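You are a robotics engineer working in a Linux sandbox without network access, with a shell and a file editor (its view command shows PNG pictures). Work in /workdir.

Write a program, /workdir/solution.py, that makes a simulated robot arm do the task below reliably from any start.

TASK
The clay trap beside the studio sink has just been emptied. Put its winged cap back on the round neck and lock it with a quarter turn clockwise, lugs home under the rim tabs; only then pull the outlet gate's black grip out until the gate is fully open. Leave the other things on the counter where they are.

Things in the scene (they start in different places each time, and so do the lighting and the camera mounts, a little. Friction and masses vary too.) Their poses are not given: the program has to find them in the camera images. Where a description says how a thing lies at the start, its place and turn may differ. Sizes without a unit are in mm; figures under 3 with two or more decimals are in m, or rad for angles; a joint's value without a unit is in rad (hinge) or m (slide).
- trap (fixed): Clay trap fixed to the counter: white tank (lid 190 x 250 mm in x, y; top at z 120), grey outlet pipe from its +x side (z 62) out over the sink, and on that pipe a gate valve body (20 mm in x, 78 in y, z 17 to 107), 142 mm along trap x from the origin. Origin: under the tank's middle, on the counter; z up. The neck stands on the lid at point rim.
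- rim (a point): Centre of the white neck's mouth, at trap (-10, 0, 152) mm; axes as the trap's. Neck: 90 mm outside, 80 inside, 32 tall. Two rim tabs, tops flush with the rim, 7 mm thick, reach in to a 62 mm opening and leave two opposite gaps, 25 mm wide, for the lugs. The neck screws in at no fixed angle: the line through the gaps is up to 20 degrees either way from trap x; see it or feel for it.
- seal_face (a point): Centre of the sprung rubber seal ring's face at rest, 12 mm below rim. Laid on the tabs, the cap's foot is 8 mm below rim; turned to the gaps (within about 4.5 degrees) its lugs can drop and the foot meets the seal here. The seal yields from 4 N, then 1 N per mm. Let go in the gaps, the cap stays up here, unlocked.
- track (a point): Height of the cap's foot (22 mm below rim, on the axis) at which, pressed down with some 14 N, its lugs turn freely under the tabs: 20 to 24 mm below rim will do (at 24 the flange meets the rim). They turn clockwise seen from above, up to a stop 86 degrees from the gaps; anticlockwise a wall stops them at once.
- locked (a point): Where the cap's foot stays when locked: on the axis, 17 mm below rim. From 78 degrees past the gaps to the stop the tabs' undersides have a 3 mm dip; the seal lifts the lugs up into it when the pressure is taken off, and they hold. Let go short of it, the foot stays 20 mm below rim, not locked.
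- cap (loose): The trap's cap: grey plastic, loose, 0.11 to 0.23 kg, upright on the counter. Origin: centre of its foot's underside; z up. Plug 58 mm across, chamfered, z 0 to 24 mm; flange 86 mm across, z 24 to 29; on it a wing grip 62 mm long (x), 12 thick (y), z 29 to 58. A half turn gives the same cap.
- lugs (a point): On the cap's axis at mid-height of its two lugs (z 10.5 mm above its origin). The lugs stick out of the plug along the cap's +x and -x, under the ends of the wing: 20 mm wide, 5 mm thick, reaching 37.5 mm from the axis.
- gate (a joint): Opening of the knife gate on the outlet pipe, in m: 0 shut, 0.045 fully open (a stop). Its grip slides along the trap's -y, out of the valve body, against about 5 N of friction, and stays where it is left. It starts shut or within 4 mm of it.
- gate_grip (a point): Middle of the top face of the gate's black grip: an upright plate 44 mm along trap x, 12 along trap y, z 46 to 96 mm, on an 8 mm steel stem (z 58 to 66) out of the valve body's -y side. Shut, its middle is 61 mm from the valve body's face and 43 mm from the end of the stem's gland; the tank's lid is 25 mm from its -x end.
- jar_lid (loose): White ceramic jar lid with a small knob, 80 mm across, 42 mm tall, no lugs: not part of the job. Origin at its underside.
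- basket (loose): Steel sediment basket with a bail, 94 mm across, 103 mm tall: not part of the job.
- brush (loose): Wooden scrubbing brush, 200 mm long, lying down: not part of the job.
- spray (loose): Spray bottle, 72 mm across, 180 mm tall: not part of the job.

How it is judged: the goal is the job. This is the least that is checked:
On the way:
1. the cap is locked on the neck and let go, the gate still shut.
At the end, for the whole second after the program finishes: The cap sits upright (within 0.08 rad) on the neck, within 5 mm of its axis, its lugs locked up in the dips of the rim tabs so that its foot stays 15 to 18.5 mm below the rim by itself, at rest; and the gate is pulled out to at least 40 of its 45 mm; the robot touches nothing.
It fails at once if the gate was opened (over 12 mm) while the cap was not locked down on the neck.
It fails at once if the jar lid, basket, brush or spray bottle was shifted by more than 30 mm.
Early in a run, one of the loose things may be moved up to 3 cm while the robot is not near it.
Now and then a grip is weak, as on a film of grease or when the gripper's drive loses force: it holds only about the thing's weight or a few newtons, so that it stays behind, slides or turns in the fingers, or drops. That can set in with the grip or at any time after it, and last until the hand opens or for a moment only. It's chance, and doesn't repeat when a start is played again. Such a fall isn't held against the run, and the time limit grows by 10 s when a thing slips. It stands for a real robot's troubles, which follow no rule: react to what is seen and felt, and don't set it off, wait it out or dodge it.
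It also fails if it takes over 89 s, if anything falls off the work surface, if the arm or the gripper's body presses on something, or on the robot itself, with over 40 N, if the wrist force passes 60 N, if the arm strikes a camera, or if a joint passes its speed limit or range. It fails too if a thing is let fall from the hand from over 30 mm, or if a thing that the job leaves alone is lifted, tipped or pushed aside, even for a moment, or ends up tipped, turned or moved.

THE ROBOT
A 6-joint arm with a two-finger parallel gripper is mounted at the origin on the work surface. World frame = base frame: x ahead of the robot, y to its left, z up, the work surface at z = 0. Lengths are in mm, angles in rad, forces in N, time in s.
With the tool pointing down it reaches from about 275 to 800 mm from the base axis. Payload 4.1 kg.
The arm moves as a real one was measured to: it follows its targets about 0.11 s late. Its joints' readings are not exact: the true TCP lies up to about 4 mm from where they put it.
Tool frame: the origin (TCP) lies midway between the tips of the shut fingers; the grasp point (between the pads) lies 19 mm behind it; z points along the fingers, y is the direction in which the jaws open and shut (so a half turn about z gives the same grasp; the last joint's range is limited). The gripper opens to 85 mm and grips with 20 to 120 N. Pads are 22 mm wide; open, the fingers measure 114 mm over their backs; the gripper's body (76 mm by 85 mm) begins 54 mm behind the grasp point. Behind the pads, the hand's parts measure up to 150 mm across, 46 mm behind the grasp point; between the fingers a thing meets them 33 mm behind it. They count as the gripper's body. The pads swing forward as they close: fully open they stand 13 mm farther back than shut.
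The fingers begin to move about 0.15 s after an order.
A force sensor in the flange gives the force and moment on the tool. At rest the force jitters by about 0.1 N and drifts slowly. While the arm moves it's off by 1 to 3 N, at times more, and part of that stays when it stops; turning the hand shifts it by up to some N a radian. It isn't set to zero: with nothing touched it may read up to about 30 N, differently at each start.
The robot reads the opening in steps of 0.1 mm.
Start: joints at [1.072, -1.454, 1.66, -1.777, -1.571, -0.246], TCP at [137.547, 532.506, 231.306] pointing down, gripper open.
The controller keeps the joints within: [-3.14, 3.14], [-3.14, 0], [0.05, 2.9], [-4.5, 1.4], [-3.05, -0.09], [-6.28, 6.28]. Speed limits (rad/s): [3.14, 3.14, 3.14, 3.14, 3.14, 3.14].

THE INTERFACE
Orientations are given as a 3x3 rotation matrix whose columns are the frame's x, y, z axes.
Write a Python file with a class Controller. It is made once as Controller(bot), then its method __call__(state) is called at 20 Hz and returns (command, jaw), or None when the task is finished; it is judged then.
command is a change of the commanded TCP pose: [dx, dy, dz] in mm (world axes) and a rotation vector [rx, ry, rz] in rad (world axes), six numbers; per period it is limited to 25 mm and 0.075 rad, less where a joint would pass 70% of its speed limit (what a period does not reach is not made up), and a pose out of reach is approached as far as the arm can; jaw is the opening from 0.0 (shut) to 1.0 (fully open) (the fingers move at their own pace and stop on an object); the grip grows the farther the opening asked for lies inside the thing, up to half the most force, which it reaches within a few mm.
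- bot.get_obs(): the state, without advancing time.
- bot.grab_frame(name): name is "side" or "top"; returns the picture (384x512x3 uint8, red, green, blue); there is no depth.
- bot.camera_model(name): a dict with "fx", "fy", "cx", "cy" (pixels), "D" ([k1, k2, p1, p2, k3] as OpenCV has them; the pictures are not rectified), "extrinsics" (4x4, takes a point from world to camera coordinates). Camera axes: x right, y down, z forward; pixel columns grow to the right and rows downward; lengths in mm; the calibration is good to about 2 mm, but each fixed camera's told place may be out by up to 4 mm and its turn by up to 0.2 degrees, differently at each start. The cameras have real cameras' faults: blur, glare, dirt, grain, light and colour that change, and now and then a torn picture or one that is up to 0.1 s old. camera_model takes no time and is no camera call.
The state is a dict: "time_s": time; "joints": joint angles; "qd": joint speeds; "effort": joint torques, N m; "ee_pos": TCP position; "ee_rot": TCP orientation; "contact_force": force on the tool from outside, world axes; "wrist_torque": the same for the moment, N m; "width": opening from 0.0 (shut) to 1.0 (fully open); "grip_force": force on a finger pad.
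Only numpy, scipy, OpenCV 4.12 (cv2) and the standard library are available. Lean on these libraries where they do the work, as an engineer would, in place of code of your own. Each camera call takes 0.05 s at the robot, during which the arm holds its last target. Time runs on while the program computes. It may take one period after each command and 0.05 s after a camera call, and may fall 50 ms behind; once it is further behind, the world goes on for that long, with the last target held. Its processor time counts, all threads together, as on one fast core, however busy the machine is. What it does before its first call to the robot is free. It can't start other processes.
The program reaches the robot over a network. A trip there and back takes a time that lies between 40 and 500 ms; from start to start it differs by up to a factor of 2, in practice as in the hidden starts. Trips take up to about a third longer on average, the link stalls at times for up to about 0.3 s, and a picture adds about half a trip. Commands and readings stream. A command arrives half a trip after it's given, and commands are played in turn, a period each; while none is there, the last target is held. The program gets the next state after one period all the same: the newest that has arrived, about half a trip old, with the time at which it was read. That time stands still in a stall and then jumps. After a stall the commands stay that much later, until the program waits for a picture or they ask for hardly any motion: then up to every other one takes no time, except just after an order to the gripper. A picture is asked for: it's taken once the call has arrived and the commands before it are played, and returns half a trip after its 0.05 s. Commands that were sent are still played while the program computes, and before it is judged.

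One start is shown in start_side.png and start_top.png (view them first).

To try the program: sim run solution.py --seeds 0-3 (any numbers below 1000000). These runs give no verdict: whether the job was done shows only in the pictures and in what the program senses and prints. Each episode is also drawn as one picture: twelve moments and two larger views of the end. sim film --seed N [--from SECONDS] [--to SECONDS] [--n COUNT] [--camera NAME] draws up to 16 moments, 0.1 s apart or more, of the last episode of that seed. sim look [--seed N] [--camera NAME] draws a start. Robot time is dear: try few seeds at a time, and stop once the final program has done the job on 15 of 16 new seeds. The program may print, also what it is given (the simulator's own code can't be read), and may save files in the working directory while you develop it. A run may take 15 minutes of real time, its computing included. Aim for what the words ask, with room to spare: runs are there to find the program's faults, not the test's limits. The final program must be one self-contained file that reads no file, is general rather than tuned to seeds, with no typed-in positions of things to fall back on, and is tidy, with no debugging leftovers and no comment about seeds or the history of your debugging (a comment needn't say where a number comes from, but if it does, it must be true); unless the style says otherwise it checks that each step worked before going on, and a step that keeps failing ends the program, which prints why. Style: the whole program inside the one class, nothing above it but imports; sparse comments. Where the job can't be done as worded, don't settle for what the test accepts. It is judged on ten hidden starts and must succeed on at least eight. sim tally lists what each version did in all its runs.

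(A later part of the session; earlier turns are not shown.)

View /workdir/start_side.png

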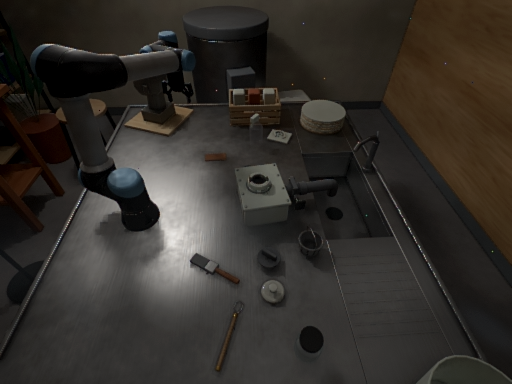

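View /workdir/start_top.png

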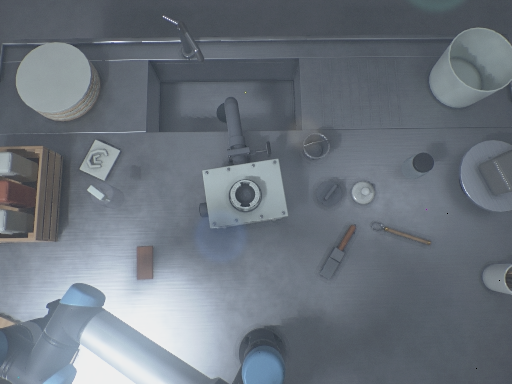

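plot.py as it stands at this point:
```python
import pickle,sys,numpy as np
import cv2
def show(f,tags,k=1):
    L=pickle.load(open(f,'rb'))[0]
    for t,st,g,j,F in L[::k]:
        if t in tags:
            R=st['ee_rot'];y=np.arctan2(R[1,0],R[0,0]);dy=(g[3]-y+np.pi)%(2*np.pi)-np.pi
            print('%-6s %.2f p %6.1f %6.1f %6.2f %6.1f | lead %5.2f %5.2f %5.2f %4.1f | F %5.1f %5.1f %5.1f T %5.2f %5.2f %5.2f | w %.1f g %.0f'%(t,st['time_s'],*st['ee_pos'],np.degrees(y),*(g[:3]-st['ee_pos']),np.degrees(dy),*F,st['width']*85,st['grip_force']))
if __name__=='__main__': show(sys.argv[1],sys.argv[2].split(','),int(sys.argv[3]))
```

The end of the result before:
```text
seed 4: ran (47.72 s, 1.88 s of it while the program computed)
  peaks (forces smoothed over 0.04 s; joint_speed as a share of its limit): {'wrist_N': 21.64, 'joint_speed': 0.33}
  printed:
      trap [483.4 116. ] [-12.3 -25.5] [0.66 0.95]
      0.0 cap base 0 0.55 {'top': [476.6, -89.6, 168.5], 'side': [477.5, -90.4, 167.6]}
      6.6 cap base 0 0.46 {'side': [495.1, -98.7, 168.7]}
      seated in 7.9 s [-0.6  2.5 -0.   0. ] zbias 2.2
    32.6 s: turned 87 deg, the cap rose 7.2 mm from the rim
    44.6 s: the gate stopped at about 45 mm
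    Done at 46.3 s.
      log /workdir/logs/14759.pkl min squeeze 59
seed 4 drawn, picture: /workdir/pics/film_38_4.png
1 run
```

View /workdir/pics/film_38_4.png

```bash
cd /workdir; python3 plot.py logs/14759.pkl grasp_,seat,lock,open_g 3
```

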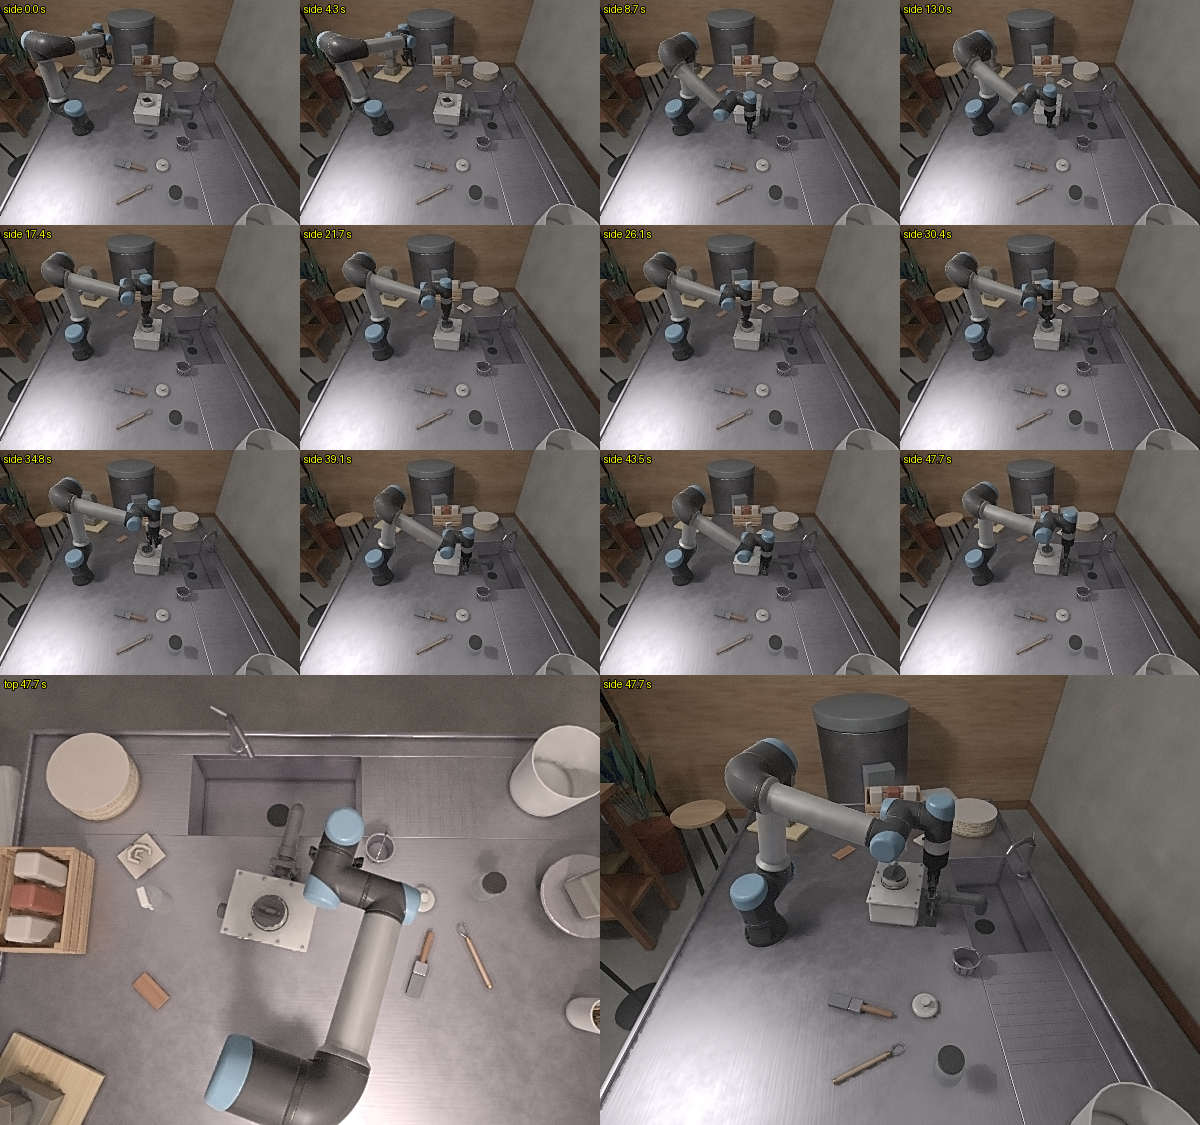

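```text
grasp_ 6.56 p  478.9  -59.6 190.21  -11.7 | lead  0.42 -1.26 -0.21 -0.1 | F -15.5   4.3  -4.7 T  0.10  0.43 -0.12 | w 42.0 g 0
grasp_ 7.26 p  478.9  -59.9 189.99  -11.8 | lead  5.35 -13.13  0.01  0.4 | F -15.4   4.6  -4.4 T  0.17  0.45 -0.12 | w 42.0 g 0
grasp_ 7.41 p  481.1  -65.1 190.01  -11.6 | lead 10.16 -25.09 -0.01  0.7 | F -15.8   5.0  -5.4 T  0.22  0.48 -0.11 | w 42.0 g 0
grasp_ 7.56 p  487.2  -80.1 190.07  -11.2 | lead  7.22 -17.94 -0.07  0.5 | F -15.5   4.5  -4.6 T  0.12  0.45 -0.11 | w 42.0 g 0
grasp_ 7.72 p  493.1  -94.6 189.96  -10.8 | lead  1.39 -3.42 -7.54  0.1 | F -15.3   3.6  -4.7 T  0.03  0.38 -0.12 | w 42.0 g 0
grasp_ 7.86 p  494.4  -97.9 188.24  -10.7 | lead -0.00 -0.12 -27.04  0.0 | F -15.1   4.4  -4.1 T  0.14  0.41 -0.12 | w 42.0 g 0
grasp_ 8.01 p  494.7  -98.2 175.72  -10.7 | lead -0.22  0.10 -45.20  0.0 | F -15.6   4.5  -3.8 T  0.13  0.42 -0.12 | w 42.0 g 0
grasp_ 8.16 p  494.7  -98.2 151.00  -10.7 | lead -0.27  0.12 -54.52 -0.0 | F -14.9   2.7  -4.2 T  0.13  0.43 -0.11 | w 42.0 g 0
grasp_ 8.31 p  494.7  -98.2 118.82  -10.7 | lead -0.27  0.12 -53.01 -0.0 | F -14.6   4.4  -4.2 T  0.12  0.45 -0.11 | w 42.0 g 0
grasp_ 8.46 p  494.6  -98.1  85.59  -10.7 | lead -0.16  0.08 -41.01 -0.0 | F -16.6   4.5  -4.8 T  0.12  0.43 -0.12 | w 42.0 g 0
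grasp_ 8.61 p  494.4  -98.1  57.88  -10.7 | lead  0.01  0.01 -20.88  0.0 | F -15.7   3.4  -5.7 T  0.11  0.43 -0.11 | w 42.0 g 0
grasp_ 8.76 p  494.3  -98.0  41.19  -10.7 | lead  0.18 -0.07 -4.19  0.0 | F -15.5   4.2  -5.9 T  0.10  0.43 -0.12 | w 42.0 g 0
grasp_ 8.91 p  494.3  -98.0  37.14  -10.7 | lead  0.11 -0.04 -0.14  0.0 | F -15.4   4.1  -4.5 T  0.12  0.44 -0.09 | w 42.0 g 0
grasp_ 9.06 p  494.4  -98.1  36.99  -10.7 | lead  0.01 -0.00  0.01 -0.0 | F -15.6   3.9  -4.5 T  0.12  0.43 -0.11 | w 42.0 g 0
grasp_ 9.21 p  494.4  -98.1  37.00  -10.7 | lead  0.00  0.00  0.00 -0.0 | F -15.6   3.8  -4.2 T  0.10  0.45 -0.10 | w 42.0 g 0
grasp_ 9.36 p  494.4  -98.1  37.00  -10.7 | lead -0.00  0.00 -0.75 -0.0 | F   0.3  -0.1  -0.0 T  0.01 -0.00  0.00 | w 42.0 g 0
grasp_ 9.50 p  494.5  -98.1  36.75  -10.7 | lead -0.01  0.01 -1.20 -0.0 | F   0.1  -0.2  -0.1 T -0.00 -0.00  0.00 | w 42.0 g 0
grasp_ 9.65 p  494.4  -98.1  36.03  -10.7 | lead -0.00  0.00 -1.20  0.0 | F   0.1  -0.2  -0.0 T -0.01 -0.01 -0.01 | w 42.0 g 0
grasp_ 9.82 p  494.4  -98.1  35.25  -10.7 | lead -0.00 -0.00 -1.16  0.0 | F   0.3  -0.3  -0.0 T -0.00 -0.01  0.01 | w 42.0 g 0
grasp_ 9.96 p  494.4  -98.1  34.57  -10.7 | lead  0.00  0.00 -1.20 -0.0 | F   0.1  -0.3  -0.2 T -0.00 -0.01  0.00 | w 42.0 g 0
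grasp_ 10.11 p  494.4  -98.1  33.83  -10.7 | lead  0.00  0.00 -1.20 -0.0 | F   0.2   0.1  -0.5 T  0.01 -0.02 -0.01 | w 42.0 g 0
grasp_ 10.27 p  494.4  -98.1  33.08  -10.7 | lead -0.00  0.00 -1.17 -0.0 | F  -0.1   0.3  -0.4 T  0.01  0.00 -0.00 | w 42.0 g 0
grasp_ 10.40 p  494.4  -98.1  32.43  -10.7 | lead -0.00  0.00 -1.20 -0.0 | F  -0.1   0.5  -0.1 T  0.01 -0.01 -0.01 | w 42.0 g 0
grasp_ 10.56 p  494.4  -98.1  31.66  -10.7 | lead  0.01 -0.00 -1.17 -0.0 | F   0.3  -0.0  -0.4 T  0.03  0.00 -0.00 | w 42.0 g 0
grasp_ 10.71 p  494.4  -98.1  30.97  -10.7 | lead  0.00  0.00 -1.20 -0.0 | F   0.0   0.2  -0.2 T  0.02 -0.00  0.00 | w 42.0 g 0
grasp_ 10.85 p  494.4  -98.1  30.27  -10.7 | lead  0.01 -0.00 -1.20 -0.0 | F  -0.2   0.5  -0.4 T  0.00  0.00 -0.01 | w 42.0 g 0
grasp_ 11.01 p  494.4  -98.1  29.54  -10.7 | lead  0.00  0.00 -1.20  0.0 | F  -0.3   0.5  -0.2 T  0.00  0.00 -0.00 | w 42.0 g 0
grasp_ 11.15 p  494.5  -98.2  29.12  -10.7 | lead -0.08  0.17  2.77  0.0 | F  -4.8   0.9  10.4 T -0.02  1.32 -0.09 | w 42.0 g 5
grasp_ 11.31 p  494.4  -98.1  29.93  -10.7 | lead  0.03  0.03  1.96  0.0 | F  -0.0   0.2  -0.8 T  0.02 -0.01 -0.00 | w 42.0 g 0
grasp_ 11.46 p  494.5  -98.1  31.83  -10.7 | lead -0.05  0.02  0.06 -0.0 | F  -0.1   0.3  -0.5 T  0.02 -0.00 -0.01 | w 42.0 g 0
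grasp_ 11.61 p  494.4  -98.1  31.89  -10.7 | lead -0.00 -0.00  0.00 -0.0 | F  -0.1   0.2  -0.6 T  0.02  0.00 -0.02 | w 36.1 g 0
grasp_ 11.76 p  494.4  -98.1  31.89  -10.7 | lead -0.00  0.00 -0.00 -0.0 | F  -0.3   0.3  -0.5 T  0.02 -0.01  0.00 | w 27.2 g 0
grasp_ 11.91 p  494.4  -98.1  31.89  -10.7 | lead  0.00  0.00  0.00 -0.0 | F  -0.1   0.4  -0.7 T  0.01  0.01 -0.00 | w 18.2 g 0
grasp_ 12.06 p  494.5  -98.1  32.05  -10.7 | lead -0.09  0.04 -0.16 -0.0 | F  -1.5   0.9   2.2 T  0.10  0.37 -0.02 | w 11.0 g 59
grasp_ 12.21 p  494.5  -98.1  32.06  -10.7 | lead -0.08  0.04 -0.17 -0.0 | F  -1.4   0.9   2.8 T  0.09  0.31 -0.02 | w 11.0 g 59
grasp_ 12.36 p  494.5  -98.1  32.06  -10.7 | lead -0.08  0.04 -0.17 -0.0 | F  -1.1   0.8   2.8 T  0.10  0.31 -0.04 | w 11.0 g 59
seat   14.76 p  483.8  111.1 214.09  -25.1 | lead -0.18  4.65  0.10 -0.4 | F   0.9   0.7  -1.8 T  0.16 -0.03  0.02 | w 11.0 g 59
seat   14.91 p  483.6  115.5 214.07  -25.5 | lead  0.08  0.20  0.12 -0.0 | F   0.9   0.3  -2.5 T  0.04 -0.03  0.04 | w 11.0 g 59
seat   15.06 p  483.6  115.7 214.07  -25.5 | lead  0.07 -0.01  0.12 -0.0 | F   0.7   0.2  -2.1 T -0.00 -0.05  0.04 | w 11.0 g 59
seat   15.22 p  483.6  115.7 214.08  -25.5 | lead  0.07 -0.01  0.11 -0.0 | F   0.7   0.3  -2.1 T  0.01 -0.04  0.04 | w 11.0 g 59
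seat   15.36 p  483.6  115.7 214.08  -25.5 | lead  0.07 -0.00 -1.23 -0.0 | F   0.1  -0.1  -0.0 T -0.01  0.00 -0.00 | w 11.0 g 59
seat   15.51 p  483.6  115.7 213.57  -25.5 | lead  0.05 -0.00 -2.00  0.0 | F   0.2  -0.1  -0.1 T -0.00  0.02 -0.01 | w 11.0 g 59
seat   15.66 p  483.6  115.7 212.26  -25.5 | lead  0.07 -0.00 -2.00  0.0 | F   0.2  -0.0   0.2 T  0.01  0.01 -0.01 | w 11.0 g 59
seat   15.81 p  483.6  115.7 211.02  -25.5 | lead  0.07 -0.00 -2.00 -0.0 | F  -0.2   0.4   0.7 T  0.00  0.02 -0.01 | w 11.0 g 59
seat   15.96 p  483.6  115.7 209.72  -25.5 | lead  0.07 -0.00 -2.00 -0.0 | F   0.2   0.5   0.4 T  0.02  0.02 -0.02 | w 11.0 g 59
seat   16.12 p  483.6  115.7 208.40  -25.5 | lead  0.08 -0.00 -1.34 -0.0 | F   0.3   0.4   0.4 T  0.02  0.00 -0.01 | w 11.0 g 59
seat   16.26 p  483.6  115.7 207.72  -25.5 | lead  0.07 -0.00 -2.00  0.0 | F   0.1   0.3   0.5 T  0.01  0.02 -0.00 | w 11.0 g 59
seat   16.41 p  483.6  115.7 206.63  -25.5 | lead  0.07 -0.00 -2.00 -0.0 | F  -0.2   0.5   0.5 T  0.01  0.03  0.01 | w 11.0 g 59
seat   16.56 p  483.6  115.7 205.41  -25.5 | lead  0.07 -0.00 -2.00 -0.0 | F  -0.1   0.3   0.5 T  0.02  0.02 -0.01 | w 11.0 g 59
seat   16.71 p  483.6  115.7 204.24  -25.5 | lead  0.07 -0.00 -2.00 -0.0 | F   0.3   0.5   0.7 T  0.01  0.02 -0.01 | w 11.0 g 59
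seat   16.86 p  483.6  115.7 203.04  -25.5 | lead  0.07 -0.00 -2.00 -0.0 | F   0.3   0.6   0.7 T  0.02  0.02 -0.01 | w 11.0 g 59
seat   17.01 p  483.6  115.7 201.81  -25.5 | lead  0.07 -0.00 -2.00 -0.0 | F  -0.0   0.4   0.8 T  0.02  0.02 -0.01 | w 11.0 g 59
seat   17.16 p  483.6  115.7 200.64  -25.5 | lead  0.07 -0.00 -2.00  0.0 | F  -0.4   0.6   0.7 T  0.02  0.03 -0.03 | w 11.0 g 59
seat   17.31 p  483.6  115.7 199.42  -25.5 | lead  0.07 -0.00 -2.00  0.0 | F  -0.2   0.4   0.6 T  0.03  0.03 -0.01 | w 11.0 g 59
seat   17.46 p  483.6  115.7 198.25  -25.5 | lead  0.07 -0.00 -2.00  0.0 | F   0.1   0.2   0.6 T  0.01  0.01 -0.01 | w 11.0 g 59
seat   17.60 p  483.6  115.7 197.10  -25.5 | lead  0.07 -0.00 -2.00  0.0 | F   0.4   0.3   0.6 T  0.02  0.02 -0.01 | w 11.0 g 59
seat   17.76 p  483.6  115.7 195.84  -25.5 | lead  0.07 -0.00 -2.00 -0.0 | F   0.6   0.6   0.7 T  0.02  0.02 -0.02 | w 11.0 g 59
seat   17.91 p  483.6  115.7 194.67  -25.5 | lead  0.07 -0.00 -1.97 -0.0 | F   0.1   1.0   0.7 T  0.01  0.01 -0.00 | w 11.0 g 59
seat   18.07 p  483.6  115.7 193.42  -25.5 | lead  0.08 -0.00 -2.00 -0.0 | F   0.3   0.5   0.7 T  0.02  0.01 -0.02 | w 11.0 g 59
seat   18.21 p  483.6  115.7 192.28  -25.5 | lead  0.07 -0.00 -2.00  0.0 | F   0.1   0.1   0.6 T  0.01  0.01 -0.01 | w 11.0 g 59
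seat   18.36 p  483.6  115.7 191.09  -25.5 | lead  0.08 -0.00 -2.00 -0.0 | F   0.5   0.1   0.1 T  0.03  0.01 -0.00 | w 11.0 g 59
seat   18.51 p  483.6  115.7 189.88  -25.5 | lead  0.07 -0.00 -2.00 -0.0 | F   0.5   0.2   0.7 T  0.02 -0.00 -0.00 | w 11.0 g 59
seat   18.67 p  483.6  115.7 188.64  -25.5 | lead  0.07 -0.00 -1.93 -0.0 | F  -0.1   0.7   0.6 T  0.01  0.01  0.00 | w 11.0 g 59
seat   18.81 p  483.6  115.7 187.50  -25.5 | lead  0.08 -0.00 -1.61 -0.0 | F   0.1   0.2   0.4 T  0.03  0.01 -0.00 | w 11.0 g 59
seat   18.96 p  483.6  115.7 186.31  -25.5 | lead  0.08 -0.00 -0.96 -0.0 | F   0.1   0.2   0.3 T  0.02  0.02 -0.00 | w 11.0 g 59
seat   19.11 p  483.6  115.7 185.72  -25.5 | lead  0.08 -0.00 -1.11  0.0 | F   0.1   0.3   0.4 T  0.02  0.01 -0.00 | w 11.0 g 59
seat   19.27 p  483.6  115.7 185.03  -25.5 | lead  0.07 -0.00 -1.17 -0.0 | F   0.1   0.1   0.6 T  0.02  0.02 -0.02 | w 11.0 g 59
seat   19.40 p  483.6  115.7 184.36  -25.5 | lead  0.07 -0.00 -1.20 -0.0 | F  -0.0   0.4   0.7 T  0.01  0.02  0.01 | w 11.0 g 59
seat   19.56 p  483.6  115.7 183.57  -25.5 | lead  0.08 -0.01 -1.16 -0.0 | F   0.2   0.5   0.7 T  0.04  0.01 -0.02 | w 11.0 g 59
seat   19.70 p  483.6  115.8 183.01  -25.5 | lead  0.03 -0.10 -1.20 -0.0 | F  -0.6   1.4   2.7 T  0.37  0.14 -0.02 | w 11.0 g 59
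seat   19.87 p  483.7  116.0 182.43  -25.5 | lead -0.10 -0.02 -1.20 -0.0 | F  -1.7   3.9   6.9 T  0.89  0.47 -0.02 | w 11.0 g 59
seat   20.01 p  483.7  116.2 182.08  -25.5 | lead -0.34  0.55 -0.90 -0.0 | F  -2.4   5.3   9.6 T  1.19  0.70 -0.02 | w 11.0 g 60
seat   20.16 p  483.7  116.6 181.70  -25.5 | lead -0.45  0.87 -0.58 -0.0 | F  -1.0   4.1   7.4 T  0.92  0.23  0.01 | w 11.0 g 60
seat   20.31 p  483.4  117.1 181.35  -25.5 | lead -0.25  0.78 -0.98 -0.0 | F   0.2   1.8   2.9 T  0.37 -0.03  0.01 | w 11.0 g 59
seat   20.46 p  483.2  117.6 180.87  -25.5 | lead -0.01  0.22 -1.20 -0.0 | F   0.3   0.9   1.5 T  0.13  0.04 -0.00 | w 11.0 g 59
seat   20.61 p  483.1  118.0 180.14  -25.5 | lead  0.06 -0.09 -1.19 -0.0 | F  -0.2   1.7   1.1 T  0.37  0.07  0.00 | w 11.0 g 59
seat   20.76 p  483.1  118.0 179.41  -25.5 | lead  0.10 -0.16 -1.20 -0.0 | F  -0.3   2.0   1.0 T  0.44  0.10 -0.01 | w 11.0 g 59
seat   20.91 p  483.1  118.0 178.70  -25.5 | lead  0.09 -0.18 -1.16 -0.0 | F  -0.4   2.0   1.4 T  0.51  0.12  0.00 | w 11.0 g 59
seat   21.06 p  483.1  118.1 177.99  -25.5 | lead  0.09 -0.18 -1.20 -0.0 | F  -0.5   2.5   1.3 T  0.54  0.14  0.01 | w 11.0 g 59
seat   21.21 p  483.1  118.1 177.29  -25.5 | lead  0.09 -0.18 -1.20 -0.0 | F  -0.6   2.2   1.4 T  0.57  0.14 -0.00 | w 11.0 g 59
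seat   21.37 p  483.1  118.1 176.53  -25.5 | lead  0.08 -0.17 -1.14 -0.0 | F  -0.6   2.7   1.5 T  0.56  0.13 -0.01 | w 11.0 g 59
seat   21.52 p  483.1  118.1 175.83  -25.5 | lead  0.09 -0.16 -1.18 -0.0 | F  -0.6   2.4   1.6 T  0.54  0.13 -0.00 | w 11.0 g 59
seat   21.67 p  483.1  118.1 175.10  -25.5 | lead  0.09 -0.15 -1.13 -0.0 | F  -0.6   2.4   1.6 T  0.52  0.13 -0.00 | w 11.0 g 59
seat   21.81 p  483.1  118.1 174.44  -25.5 | lead  0.09 -0.15 -1.20 -0.0 | F  -0.4   2.2   1.7 T  0.50  0.11 -0.02 | w 11.0 g 59
seat   21.96 p  483.1  118.1 173.72  -25.5 | lead  0.09 -0.14 -1.16 -0.0 | F  -0.4   2.3   1.7 T  0.48  0.11  0.01 | w 11.0 g 59
seat   22.11 p  483.1  118.2 173.01  -25.5 | lead  0.10 -0.14 -1.20 -0.0 | F  -0.1   2.2   1.2 T  0.44  0.11  0.00 | w 11.0 g 59
seat   22.26 p  483.1  118.2 172.38  -25.5 | lead  0.07 -0.14 -1.20 -0.0 | F  -1.7   2.5   5.0 T  0.44  0.60 -0.02 | w 11.0 g 59
seat   22.42 p  483.1  118.2 171.73  -25.5 | lead  0.03 -0.11 -1.19 -0.0 | F  -2.4   2.4   5.4 T  0.40  0.68 -0.01 | w 11.0 g 59
lock   22.56 p  483.1  118.2 171.22  -25.5 | lead -0.02 -0.09 -1.30 -0.0 | F  -2.8   2.1   5.8 T  0.36  0.72 -0.02 | w 11.0 g 59
lock   22.71 p  483.1  118.2 170.65  -25.5 | lead -0.04 -0.07 -1.50 -0.0 | F  -2.4   1.6   6.5 T  0.29  0.72 -0.02 | w 11.0 g 60
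lock   22.86 p  483.0  118.2 169.97  -25.5 | lead -0.08 -0.06 -1.50 -0.0 | F  -2.9   1.5   6.9 T  0.21  0.74 -0.01 | w 11.0 g 60
lock   23.02 p  483.0  118.3 169.29  -25.5 | lead -0.11 -0.05 -1.50 -0.0 | F  -2.9   1.6   7.9 T  0.17  0.75 -0.00 | w 11.0 g 60
lock   23.17 p  483.0  118.3 168.63  -25.5 | lead -0.14 -0.04 -1.50 -0.0 | F  -3.0   1.4   8.3 T  0.12  0.76 -0.01 | w 11.0 g 60
lock   23.31 p  483.0  118.3 168.06  -25.5 | lead -0.17 -0.02 -1.50 -0.0 | F  -2.9   1.3   9.0 T  0.08  0.80  0.00 | w 11.0 g 60
lock   23.46 p  483.0  118.3 167.46  -25.5 | lead -0.22 -0.02 -1.50 -0.0 | F  -3.1   0.7   9.7 T  0.06  0.78 -0.00 | w 11.0 g 60
lock   23.61 p  483.0  118.3 166.92  -25.5 | lead -0.25 -0.01 -1.50 -0.0 | F  -2.9   0.8   9.9 T  0.01  0.76  0.01 | w 11.0 g 60
lock   23.76 p  483.0  118.3 166.37  -25.5 | lead -0.28 -0.01 -1.50 -0.0 | F  -2.9   0.7  10.6 T -0.01  0.73  0.01 | w 11.0 g 60
lock   23.91 p  483.0  118.3 165.87  -25.5 | lead -0.31  0.00 -1.50 -0.0 | F  -2.7   0.7  11.1 T -0.02  0.71  0.00 | w 11.0 g 60
lock   24.07 p  482.9  118.3 165.35  -25.5 | lead -0.33  0.00 -1.50 -0.0 | F  -2.5   0.7  11.9 T -0.03  0.70  0.01 | w 11.0 g 60
lock   24.21 p  482.9  118.3 164.93  -25.5 | lead -0.36  0.01 -1.50 -0.0 | F  -2.8   0.4  12.0 T -0.04  0.70  0.01 | w 11.0 g 60
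lock   24.36 p  482.9  118.3 164.48  -25.5 | lead -0.39  0.02 -1.49 -0.0 | F  -2.5   0.6  12.2 T -0.06  0.67 -0.02 | w 11.0 g 60
lock   24.51 p  482.9  118.3 164.06  -25.5 | lead -0.41  0.02 -1.50 -0.0 | F  -2.6   0.9  12.7 T -0.06  0.65 -0.01 | w 11.0 g 60
lock   24.66 p  482.9  118.3 163.66  -25.5 | lead -0.43  0.03 -1.50 -0.0 | F  -2.5   0.7  13.2 T -0.08  0.64  0.01 | w 11.0 g 61
lock   24.81 p  482.9  118.3 163.28  -25.5 | lead -0.45  0.03 -1.50 -0.0 | F  -2.4   0.6  13.8 T -0.11  0.65  0.00 | w 11.0 g 61
lock   24.96 p  482.9  118.3 162.92  -25.5 | lead -0.47  0.04 -1.50 -0.0 | F  -2.5   0.3  13.6 T -0.11  0.64 -0.01 | w 11.0 g 61
lock   25.12 p  482.9  118.3 162.55  -25.5 | lead -0.48  0.03 -1.50 -0.0 | F  -2.4   0.5  14.0 T -0.11  0.65 -0.00 | w 11.0 g 61
lock   25.25 p  482.9  118.3 162.25  -25.5 | lead -0.51  0.04 -1.50 -0.0 | F  -2.8   0.3  14.1 T -0.13  0.64  0.01 | w 11.0 g 61
lock   25.41 p  482.9  118.3 161.91  -25.5 | lead -0.53  0.04 -1.50 -0.0 | F  -2.5   0.4  14.9 T -0.15  0.66  0.00 | w 11.0 g 61
lock   25.57 p  482.9  118.3 161.59  -25.5 | lead -0.55  0.04 -1.50 -0.0 | F  -2.3   0.1  15.0 T -0.15  0.62  0.02 | w 11.0 g 61
lock   25.70 p  482.9  118.3 161.33  -25.5 | lead -0.56  0.05 -1.50 -0.0 | F  -2.1   0.3  15.2 T -0.14  0.61 -0.01 | w 11.0 g 61
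lock   25.87 p  482.9  118.3 161.01  -25.5 | lead -0.56  0.05 -1.50 -0.0 | F  -2.1   0.4  15.5 T -0.16  0.60  0.00 | w 11.0 g 61
lock   26.01 p  482.9  118.3 160.76  -25.5 | lead -0.58  0.05 -1.50 -0.0 | F  -2.6   0.6  16.3 T -0.15  0.63  0.01 | w 11.0 g 61
lock   26.16 p  482.9  118.3 160.50  -25.5 | lead -0.59  0.05 -1.50 -0.0 | F  -2.3   0.7  16.4 T -0.15  0.65 -0.01 | w 11.0 g 61
lock   26.31 p  482.9  118.3 160.24  -25.5 | lead -0.61  0.06 -1.50 -0.0 | F  -2.3   0.3  16.2 T -0.15  0.63 -0.00 | w 11.0 g 61
lock   26.46 p  482.9  118.3 160.14  -25.5 | lead -0.70  0.04 -1.50 -0.0 | F  -4.5   0.6  20.1 T -0.15  1.16 -0.01 | w 11.0 g 62
lock   26.61 p  482.9  118.4 160.10  -25.5 | lead -0.70  0.03  1.33 -0.0 | F  -5.3   0.7  22.9 T -0.19  1.48 -0.02 | w 11.0 g 62
lock   26.76 p  482.8  118.3 161.52  -25.5 | lead -0.62  0.06 -0.09 -0.0 | F  -1.1   0.2  13.8 T -0.17  0.34 -0.01 | w 11.0 g 61
< truncated lines 118-125 >
...  27.96 p  484.3  120.7 162.88  -54.9 | lead -0.68 -0.20 -1.45 -8.4 | F  10.9  11.5  13.0 T  2.84 -2.66  0.45 | w 11.0 g 61
lock   28.11 p  484.7  121.1 162.89  -59.6 | lead -0.65 -0.14 -1.47 -8.4 | F  11.8  10.9  12.6 T  2.60 -2.74  0.44 | w 11.0 g 61
lock   28.25 p  485.1  121.4 162.89  -64.1 | lead -0.60 -0.12 -1.47 -8.7 | F  11.4  10.0  12.9 T  2.51 -2.63  0.48 | w 11.0 g 61
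lock   28.41 p  485.6  121.9 162.87  -69.1 | lead -0.58 -0.18 -1.44 -8.4 | F  11.7   9.7  13.7 T  2.39 -2.55  0.48 | w 11.0 g 61
lock   28.56 p  486.0  122.2 162.85  -73.8 | lead -0.56 -0.13 -1.42 -8.4 | F  11.1   8.5  13.3 T  2.07 -2.43  0.44 | w 11.0 g 61
lock   28.71 p  486.5  122.4 162.89  -78.5 | lead -0.64 -0.06 -1.46 -8.4 | F  13.0   6.4  13.0 T  1.60 -2.84  0.43 | w 11.0 g 61
lock   28.87 p  487.1  122.6 162.93  -83.5 | lead -0.64 -0.02 -1.50 -8.1 | F  13.5   5.3  12.9 T  1.23 -2.89  0.47 | w 11.0 g 61
lock   29.01 p  487.6  122.7 162.99  -88.0 | lead -0.65 -0.00 -1.56 -8.4 | F  14.8   4.8  12.4 T  1.06 -3.21  0.47 | w 11.0 g 61
lock   29.16 p  488.2  122.9 162.98  -92.7 | lead -0.60  0.00 -1.56 -8.4 | F  14.3   4.1  13.0 T  0.91 -3.02  0.46 | w 11.0 g 61
lock   29.32 p  488.6  123.1 162.91  -97.7 | lead -0.57 -0.07 -1.49 -5.8 | F  13.4   2.4  12.9 T  0.89 -2.77  0.48 | w 11.0 g 61
lock   29.46 p  489.1  123.2 162.89 -101.9 | lead -0.55 -0.07 -1.47 -2.8 | F  12.8   2.3  13.1 T  0.72 -2.50  0.46 | w 11.0 g 61
lock   29.61 p  489.4  123.2 162.77 -103.7 | lead -0.44 -0.06 -1.35 -2.2 | F   9.8   1.6  13.4 T  0.47 -1.69  0.38 | w 11.0 g 61
lock   29.77 p  489.6  123.3 162.61 -105.0 | lead -0.41 -0.07 -1.19 -2.1 | F   7.1   0.3  13.3 T  0.23 -0.97  0.34 | w 11.0 g 61
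lock   29.91 p  489.8  123.3 162.52 -106.2 | lead -0.41 -0.07 -1.10 -2.1 | F   5.9  -0.2  13.3 T  0.12 -0.58  0.31 | w 11.0 g 61
lock   30.07 p  490.0  123.3 162.48 -107.5 | lead -0.46 -0.08 -1.06 -2.1 | F   5.1  -0.1  13.4 T  0.06 -0.45  0.32 | w 11.0 g 61
lock   30.22 p  490.2  123.3 162.48 -108.7 | lead -0.49 -0.06 -1.06 -2.1 | F   5.8  -0.3  13.1 T -0.02 -0.51  0.37 | w 11.0 g 61
lock   30.36 p  490.5  123.1 162.52 -109.8 | lead -0.51  0.01 -1.10 -2.1 | F   7.2  -1.2  12.3 T -0.38 -0.92  0.52 | w 11.0 g 61
lock   30.52 p  490.8  122.9 162.56 -111.1 | lead -0.55  0.14 -1.13 -2.1 | F   9.2  -4.2  11.5 T -1.01 -1.51  0.68 | w 11.0 g 61
lock   30.66 p  491.1  122.6 162.57 -112.2 | lead -0.51  0.20 -1.15 -2.1 | F  10.0  -5.5  10.9 T -1.42 -1.67  0.90 | w 11.0 g 61
lock   30.82 p  491.4  122.5 162.55 -113.5 | lead -0.73  0.32 -1.13  2.0 | F   8.0  -6.0  12.8 T -1.40 -0.99  1.32 | w 11.0 g 65
lock   30.96 p  491.5  122.5 162.52 -112.3 | lead -0.69  0.23 -0.70  0.9 | F   6.1  -4.8  12.8 T -1.11 -0.60  0.68 | w 11.0 g 61
lock   31.11 p  491.4  122.5 162.53 -111.5 | lead -0.50  0.09 -0.11  0.1 | F   6.0  -4.2  11.9 T -0.99 -0.59  0.40 | w 11.0 g 61
lock   31.27 p  491.4  122.5 162.80 -111.5 | lead -0.29  0.02  0.22  0.0 | F   5.9  -3.1   8.7 T -0.70 -0.62  0.37 | w 11.0 g 60
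lock   31.41 p  491.5  122.4 163.24 -111.5 | lead -0.18 -0.02  0.39 -0.0 | F   5.0  -2.4   8.4 T -0.49 -0.36  0.36 | w 11.0 g 60
lock   31.57 p  491.6  122.4 163.77 -111.4 | lead -0.14 -0.04  0.46 -0.0 | F   4.0  -1.9   7.9 T -0.33 -0.06  0.38 | w 11.0 g 60
lock   31.72 p  491.6  122.4 164.28 -111.4 | lead -0.10 -0.05  0.54 -0.0 | F   3.3  -1.5   7.5 T -0.26  0.13  0.37 | w 11.0 g 60
lock   31.86 p  491.6  122.3 164.79 -111.4 | lead -0.07 -0.06  0.63 -0.0 | F   3.2  -1.6   6.6 T -0.18  0.21  0.39 | w 11.0 g 60
lock   32.01 p  491.7  122.3 165.34 -111.4 | lead -0.04 -0.07  0.69 -0.0 | F   3.0  -1.5   6.1 T -0.14  0.28  0.38 | w 11.0 g 60
lock   32.16 p  491.7  122.3 165.88 -111.4 | lead -0.01 -0.08  0.74 -0.0 | F   2.8  -1.3   5.4 T -0.13  0.32  0.40 | w 11.0 g 60
lock   32.31 p  491.7  122.3 166.43 -111.4 | lead  0.02 -0.09  0.79 -0.0 | F   2.9  -1.1   5.0 T -0.09  0.35  0.38 | w 11.0 g 60
lock   32.46 p  491.7  122.3 166.99 -111.4 | lead  0.05 -0.09  0.84 -0.0 | F   2.8  -0.8   4.4 T -0.06  0.36  0.39 | w 11.0 g 60
lock   32.62 p  491.6  122.3 167.34 -111.4 | lead  0.11 -0.09 -0.05 -0.0 | F   5.7  -0.4  -3.0 T  0.02 -0.54  0.36 | w 11.0 g 58
lock   32.75 p  491.6  122.3 167.37 -111.4 | lead  0.11 -0.09 -0.08 -0.0 | F   6.7  -0.3  -4.1 T  0.06 -0.82  0.37 | w 11.0 g 59
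lock   32.92 p  491.7  122.2 167.26 -111.5 | lead  0.03 -0.02  0.03 -0.0 | F   4.7  -1.5   1.1 T -0.12 -0.10  0.16 | w 23.0 g 0
open_g 33.06 p  491.8  122.2 167.28 -111.5 | lead  0.01 -0.00  4.27 -0.0 | F   4.8  -1.3   1.0 T -0.12 -0.10  0.18 | w 41.7 g 0
open_g 33.21 p  491.7  122.2 167.52 -111.5 | lead  0.07 -0.00 22.12 -0.0 | F   4.8  -1.1   0.6 T -0.11 -0.11  0.18 | w 42.0 g 0
open_g 33.36 p  491.6  122.2 175.63 -111.5 | lead  0.17  0.01 32.10  0.0 | F   5.6  -1.4   0.2 T -0.12 -0.11  0.19 | w 42.0 g 0
open_g 33.51 p  491.8  122.2 194.28 -111.5 | lead  0.09 -0.16 17.72 -0.1 | F   4.7  -0.7   1.2 T -0.13 -0.10  0.17 | w 42.0 g 0
open_g 33.66 p  492.0  122.2 209.11 -111.5 | lead  1.98 -2.56  2.89 -1.5 | F   5.0  -1.1   2.3 T -0.11 -0.10  0.18 | w 42.0 g 0
open_g 33.80 p  492.3  121.6 211.91 -111.8 | lead  6.07 -7.19  0.09 -4.2 | F   4.9  -1.0   1.4 T -0.10 -0.10  0.17 | w 42.0 g 0
open_g 33.84 p  492.7  121.1 211.98 -112.1 | lead 12.26 -14.39  0.02 -8.4 | F   5.4  -0.7   1.0 T -0.08 -0.09  0.17 | w 42.0 g 0
open_g 34.12 p  496.5  116.6 211.98 -114.7 | lead 16.94 -19.80  0.02 -11.6 | F   5.2  -1.3   1.3 T -0.11 -0.11  0.17 | w 42.0 g 0
open_g 34.26 p  498.5  114.4 212.03 -116.1 | lead 25.08 -29.39 -0.03 -17.2 | F   4.7  -0.7   1.4 T -0.07 -0.05  0.19 | w 42.0 g 0
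open_g 34.42 p  505.2  106.5 212.00 -120.7 | lead 29.59 -34.68 -0.00 -20.3 | F   4.3  -2.3   0.9 T -0.08 -0.08  0.18 | w 42.0 g 0
open_g 34.56 p  513.2   97.2 212.03 -126.1 | lead 33.47 -39.23 -0.03 -23.0 | F   4.9  -2.7   1.6 T -0.11 -0.08  0.19 | w 42.0 g 0
open_g 34.70 p  522.5   86.2 212.03 -132.6 | lead 36.12 -42.34 -0.03 -24.8 | F   5.2  -2.7   2.0 T -0.12 -0.09  0.18 | w 42.0 g 0
open_g 34.86 p  534.3   72.5 212.03 -140.6 | lead 36.10 -42.33 -0.03 -24.8 | F   5.1  -2.6   0.3 T -0.15 -0.07  0.19 | w 42.0 g 0
open_g 35.02 p  546.8   57.9 212.03 -149.2 | lead 34.49 -40.45 -0.03 -23.7 | F   5.1  -3.8   2.0 T -0.18 -0.07  0.19 | w 42.0 g 0
open_g 35.16 p  558.1   44.6 212.02 -156.9 | lead 32.76 -38.41 -0.02 -22.5 | F   4.7  -3.6   1.4 T -0.20 -0.06  0.17 | w 42.0 g 0
open_g 35.32 p  570.4   30.2 212.02 -165.4 | lead 28.34 -33.24 -0.02 -19.5 | F   5.2  -4.9   0.2 T -0.22 -0.06  0.16 | w 42.0 g 0
open_g 35.46 p  580.7   18.1 212.01 -172.4 | lead 23.99 -28.12 -0.01 -16.5 | F   5.1  -5.0   1.9 T -0.22 -0.04  0.13 | w 42.0 g 0
open_g 35.62 p  590.8    6.3 211.99 -179.4 | lead 17.52 -20.51  0.01 -12.0 | F   5.1  -5.0   1.5 T -0.21 -0.03  0.15 | w 42.0 g 0
open_g 35.76 p  598.3   -2.5 211.98  175.5 | lead 11.26 -13.18  0.02 -7.7 | F   4.5  -5.1   1.8 T -0.22 -0.02  0.13 | w 42.0 g 0
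open_g 35.92 p  604.5   -9.8 211.99  171.2 | lead  5.02 -5.84 -5.99 -3.5 | F   4.5  -6.5   0.8 T -0.24 -0.02  0.11 | w 42.0 g 0
open_g 36.07 p  608.1  -14.1 211.97  168.7 | lead  1.40 -1.60 -22.88 -1.0 | F   4.0  -5.9   1.4 T -0.23 -0.01  0.11 | w 42.0 g 0
open_g 36.21 p  609.4  -15.6 211.75  167.9 | lead  0.12 -0.12 -47.45 -0.1 | F   3.9  -6.0   1.6 T -0.23  0.00  0.10 | w 42.0 g 0
open_g 36.36 p  609.7  -15.7 205.89  167.8 | lead -0.11  0.03 -69.75 -0.0 | F   3.8  -6.3   2.6 T -0.23  0.01  0.11 | w 42.0 g 0
open_g 36.52 p  609.7  -15.7 188.45  167.7 | lead -0.16  0.04 -78.75 -0.0 | F   3.0  -6.0   2.1 T -0.23  0.00  0.09 | w 42.0 g 0
open_g 36.67 p  609.7  -15.7 163.86  167.7 | lead -0.17  0.03 -74.13 -0.0 | F   3.4  -6.3   2.3 T -0.22  0.00  0.11 | w 42.0 g 0
open_g 36.81 p  609.7  -15.7 137.55  167.7 | lead -0.13  0.03 -57.68 -0.0 | F   3.5  -6.2   2.0 T -0.23 -0.01  0.10 | w 42.0 g 0
open_g 36.96 p  609.6  -15.7 111.19  167.7 | lead -0.03  0.01 -32.00 -0.0 | F   4.1  -6.2   1.4 T -0.23 -0.01  0.10 | w 42.0 g 0
open_g 37.11 p  609.4  -15.7  91.04  167.7 | lead  0.09 -0.02 -11.84 -0.0 | F   4.2  -6.5   0.2 T -0.22  0.01  0.12 | w 42.0 g 0
open_g 37.26 p  609.4  -15.7  80.79  167.7 | lead  0.13 -0.02 -1.60  0.0 | F   3.4  -6.2   1.2 T -0.22 -0.01  0.10 | w 42.0 g 0
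open_g 37.27 p  609.4  -15.7  80.54  167.7 | lead  0.13 -0.02 -1.35  0.0 | F   3.4  -6.0   1.3 T -0.23 -0.00  0.12 | w 42.0 g 0
open_g 37.55 p  609.5  -15.7  79.19  167.7 | lead  0.02 -0.01  0.00 -0.0 | F   4.1  -6.2   1.4 T -0.22 -0.00  0.09 | w 42.0 g 0
open_g 37.72 p  609.5  -15.7  79.19  167.7 | lead  0.01  0.00  0.00 -0.0 | F   3.9  -6.1   1.6 T -0.22 -0.00  0.11 | w 42.0 g 0
open_g 37.86 p  609.5  -15.7  79.18  167.7 | lead  0.02  0.00  0.01 -0.0 | F  -0.1  -0.1   0.1 T  0.00  0.01 -0.01 | w 42.0 g 0
open_g 38.01 p  609.5  -15.7  79.18  167.7 | lead  0.02 -0.01  0.01 -0.0 | F   0.0   0.1  -0.0 T -0.00 -0.00  0.01 | w 42.0 g 0
open_g 38.16 p  609.5  -15.7  79.19  167.7 | lead  0.01  0.00  0.00  0.0 | F   0.1   0.1   0.0 T -0.00  0.00 -0.00 | w 39.3 g 0
open_g 38.31 p  609.5  -15.7  79.19  167.7 | lead  0.01  0.00  0.01 -0.0 | F   0.2  -0.0   0.2 T  0.01  0.01 -0.01 | w 30.2 g 0
open_g 38.46 p  609.5  -15.7  79.18  167.7 | lead  0.02 -0.01  0.01 -0.0 | F   0.3   0.1  -0.2 T  0.00 -0.00  0.01 | w 21.3 g 0
open_g 38.61 p  609.6  -15.4  79.22  167.8 | lead -0.05 -0.28 -0.03 -0.0 | F   1.3   4.4   0.2 T  1.22 -0.29 -0.01 | w 12.3 g 2
open_g 38.77 p  609.6  -15.3  79.38  167.8 | lead -0.09 -0.40 -0.19 -0.0 | F  -0.2   3.8   2.6 T  0.86  0.18 -0.01 | w 10.6 g 60
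open_g 38.83 p  609.6  -15.3  79.38  167.8 | lead -0.08 -0.40 -0.19 -0.0 | F  -0.4   3.3   2.7 T  0.85  0.17 -0.01 | w 10.6 g 60
open_g 39.05 p  609.6  -15.3  79.38  167.8 | lead -0.39 -1.77 -0.18 -0.0 | F  -0.1   3.5   2.7 T  0.84  0.17 -0.00 | w 10.6 g 60
open_g 39.20 p  609.6  -15.3  79.39  167.8 | lead -0.86 -3.81 -0.20 -0.0 | F  -0.3   3.5   2.7 T  0.86  0.17 -0.00 | w 10.6 g 60
open_g 39.35 p  609.4  -16.3  79.38  167.8 | lead -1.09 -4.00 -0.19 -0.0 | F   0.4   5.0   2.5 T  1.20 -0.04 -0.00 | w 10.6 g 60
open_g 39.51 p  608.9  -18.3  79.39  167.8 | lead -1.10 -4.00 -0.19 -0.0 | F   1.3   4.9   1.6 T  1.15 -0.26  0.01 | w 10.6 g 60
open_g 39.66 p  608.6  -19.8  79.39  167.8 | lead -1.14 -4.00 -0.19 -0.0 | F   3.2   4.6   0.6 T  1.08 -0.74 -0.00 | w 10.6 g 60
open_g 39.81 p  608.2  -21.7  79.38  167.8 | lead -1.10 -4.00 -0.19 -0.0 | F   3.3   4.7   0.1 T  1.03 -0.86 -0.00 | w 10.6 g 59
open_g 39.96 p  607.8  -23.3  79.38  167.8 | lead -1.10 -4.00 -0.19 -0.0 | F   4.3   4.4   0.1 T  1.00 -1.03  0.00 | w 10.6 g 59
open_g 40.11 p  607.4  -25.1  79.38  167.8 | lead -1.08 -4.00 -0.19 -0.0 | F   3.9   4.5  -0.1 T  0.98 -1.00 -0.01 | w 10.6 g 59
open_g 40.19 p  607.2  -26.0  79.38  167.8 | lead -1.23 -4.00 -0.19 -0.0 | F   4.1   4.4  -0.2 T  0.99 -1.01  0.01 | w 10.6 g 59
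open_g 40.41 p  606.7  -28.4  79.38  167.8 | lead -1.10 -3.03 -0.19 -0.0 | F   3.8   4.4   0.1 T  1.00 -0.94 -0.00 | w 10.6 g 59
open_g 40.55 p  606.5  -29.3  79.39  167.8 | lead -1.22 -4.00 -0.20 -0.0 | F   4.8   4.0  -0.5 T  0.92 -1.19 -0.01 | w 10.6 g 59
open_g 40.70 p  606.3  -30.2  79.39  167.8 | lead -1.25 -4.00 -0.20 -0.0 | F   6.8   3.9  -1.5 T  0.85 -1.70 -0.02 | w 10.6 g 59
open_g 40.86 p  605.9  -32.2  79.38  167.8 | lead -1.11 -4.00 -0.19 -0.0 | F   5.9   3.7  -1.1 T  0.87 -1.47  0.00 | w 10.6 g 59
open_g 41.02 p  605.6  -33.4  79.39  167.8 | lead -1.11 -4.00 -0.20 -0.0 | F   6.6   4.0  -1.4 T  0.86 -1.66 -0.01 | w 10.6 g 59
open_g 41.16 p  605.3  -35.0  79.38  167.8 | lead -1.09 -3.97 -0.19 -0.0 | F   5.0   4.4  -0.5 T  0.93 -1.27  0.00 | w 10.6 g 59
open_g 41.30 p  605.0  -36.4  79.38  167.8 | lead -1.13 -4.00 -0.19 -0.0 | F   4.9   4.5  -0.6 T  0.93 -1.20  0.02 | w 10.6 g 59
open_g 41.47 p  604.7  -38.0  79.38  167.8 | lead -1.14 -4.00 -0.19 -0.0 | F   5.0   4.3  -0.3 T  0.96 -1.15  0.00 | w 10.6 g 59
open_g 41.61 p  604.4  -39.5  79.38  167.8 | lead -1.14 -4.00 -0.19 -0.0 | F   4.8   4.5  -0.5 T  0.94 -1.10 -0.00 | w 10.6 g 59
open_g 41.77 p  604.0  -41.0  79.38  167.8 | lead -1.15 -4.00 -0.19 -0.0 | F   4.8   4.2  -0.1 T  0.94 -1.18 -0.00 | w 10.6 g 59
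open_g 41.91 p  603.7  -42.5  79.38  167.8 | lead -1.17 -4.00 -0.19 -0.0 | F   4.7   4.0   0.1 T  0.93 -1.16  0.00 | w 10.6 g 59
open_g 42.06 p  603.4  -43.9  79.38  167.8 | lead -1.17 -4.00 -0.19 -0.0 | F   5.0   4.2  -0.4 T  0.93 -1.22 -0.01 | w 10.6 g 59
open_g 42.22 p  603.1  -45.5  79.38  167.8 | lead -0.87 -2.43 -0.18 -0.0 | F   5.1   4.4  -0.4 T  0.94 -1.28  0.01 | w 10.6 g 59
open_g 42.35 p  602.8  -46.9  79.39  167.8 | lead -0.61 -1.60 -0.20 -0.0 | F   5.4   4.1  -0.3 T  0.92 -1.28  0.00 | w 10.6 g 59
open_g 42.50 p  602.6  -47.5  79.38  167.8 | lead -0.48 -1.68 -0.19 -0.0 | F   5.6   4.2  -0.5 T  0.90 -1.33 -0.00 | w 10.6 g 59
open_g 42.66 p  602.5  -48.2  79.38  167.8 | lead -0.42 -1.76 -0.18 -0.0 | F   3.8   4.2   0.6 T  0.97 -0.93  0.00 | w 10.6 g 59
open_g 42.81 p  602.4  -48.9  79.37  167.8 | lead -0.40 -1.79 -0.18 -0.0 | F   2.8   4.8   1.5 T  1.08 -0.52  0.01 | w 10.6 g 59
open_g 42.95 p  602.3  -49.6  79.38  167.8 | lead -0.42 -1.83 -0.18 -0.0 | F   1.5   4.9   2.0 T  1.12 -0.26  0.01 | w 10.6 g 59
open_g 43.12 p  602.1  -50.4  79.37  167.8 | lead -0.41 -1.75 -0.18 -0.0 | F   1.2   5.1   2.3 T  1.15 -0.12  0.00 | w 10.6 g 60
open_g 43.26 p  602.0  -51.1  79.37  167.8 | lead -0.42 -1.79 -0.18 -0.0 | F   0.9   5.0   2.4 T  1.17 -0.09 -0.01 | w 10.6 g 60
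open_g 43.41 p  601.8  -51.9  79.37  167.8 | lead -0.44 -1.79 -0.18 -0.0 | F   0.8   5.0   2.1 T  1.16 -0.09  0.02 | w 10.6 g 60
open_g 43.56 p  601.7  -52.6  79.36  167.8 | lead -0.43 -1.79 -0.17 -0.0 | F   1.2   5.1   2.2 T  1.17 -0.11  0.01 | w 10.6 g 60
open_g 43.71 p  601.5  -53.3  79.37  167.8 | lead -0.44 -1.79 -0.18 -0.0 | F   1.3   5.2   2.0 T  1.14 -0.15  0.01 | w 10.6 g 60
open_g 43.86 p  601.4  -54.1  79.37  167.8 | lead -0.44 -1.78 -0.18 -0.0 | F   1.2   5.0   1.7 T  1.15 -0.17  0.00 | w 10.6 g 60
open_g 44.01 p  601.2  -54.8  79.37  167.8 | lead -0.43 -1.79 -0.18 -0.0 | F   1.5   5.1   2.2 T  1.13 -0.18  0.01 | w 10.6 g 60
open_g 44.17 p  601.0  -55.6  79.37  167.8 | lead -0.42 -1.76 -0.18 -0.0 | F   1.8   6.3   2.4 T  1.54 -0.24  0.00 | w 10.6 g 59
open_g 44.31 p  601.0  -55.7  79.36  167.8 | lead -0.52 -2.00 -0.17 -0.1 | F   2.8  10.9   2.0 T  2.69 -0.58 -0.02 | w 10.6 g 60
open_g 44.46 p  601.0  -55.9  79.36  167.8 | lead -0.61 -2.00 -0.17 -0.1 | F   4.4  15.1   1.8 T  3.75 -0.98 -0.03 | w 10.6 g 60
open_g 44.61 p  600.9  -55.9  79.37  167.8 | lead  0.11  0.49 -0.17 -0.1 | F   5.8  16.2   1.4 T  4.08 -1.42 -0.03 | w 10.6 g 60
open_g 44.77 p  600.9  -55.8  79.36  167.8 | lead  0.11  0.35 -0.17 -0.1 | F   6.7  15.3   0.7 T  3.84 -1.59 -0.03 | w 10.6 g 60
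open_g 44.91 p  601.1  -55.3  79.37  167.8 | lead -0.06 -0.10 -0.18 -0.0 | F   0.2   1.9   2.1 T  0.30  0.12 -0.01 | w 10.6 g 60
open_g 45.06 p  601.1  -55.3  79.38  167.8 | lead -0.07 -0.11 -0.19 -0.0 | F  -0.5   1.8   2.4 T  0.25  0.21  0.02 | w 10.6 g 60
open_g 45.21 p  601.0  -55.4  79.19  167.7 | lead  0.02 -0.02  0.01 -0.0 | F   0.4   0.1  -0.2 T  0.02 -0.01 -0.00 | w 30.1 g 0
```

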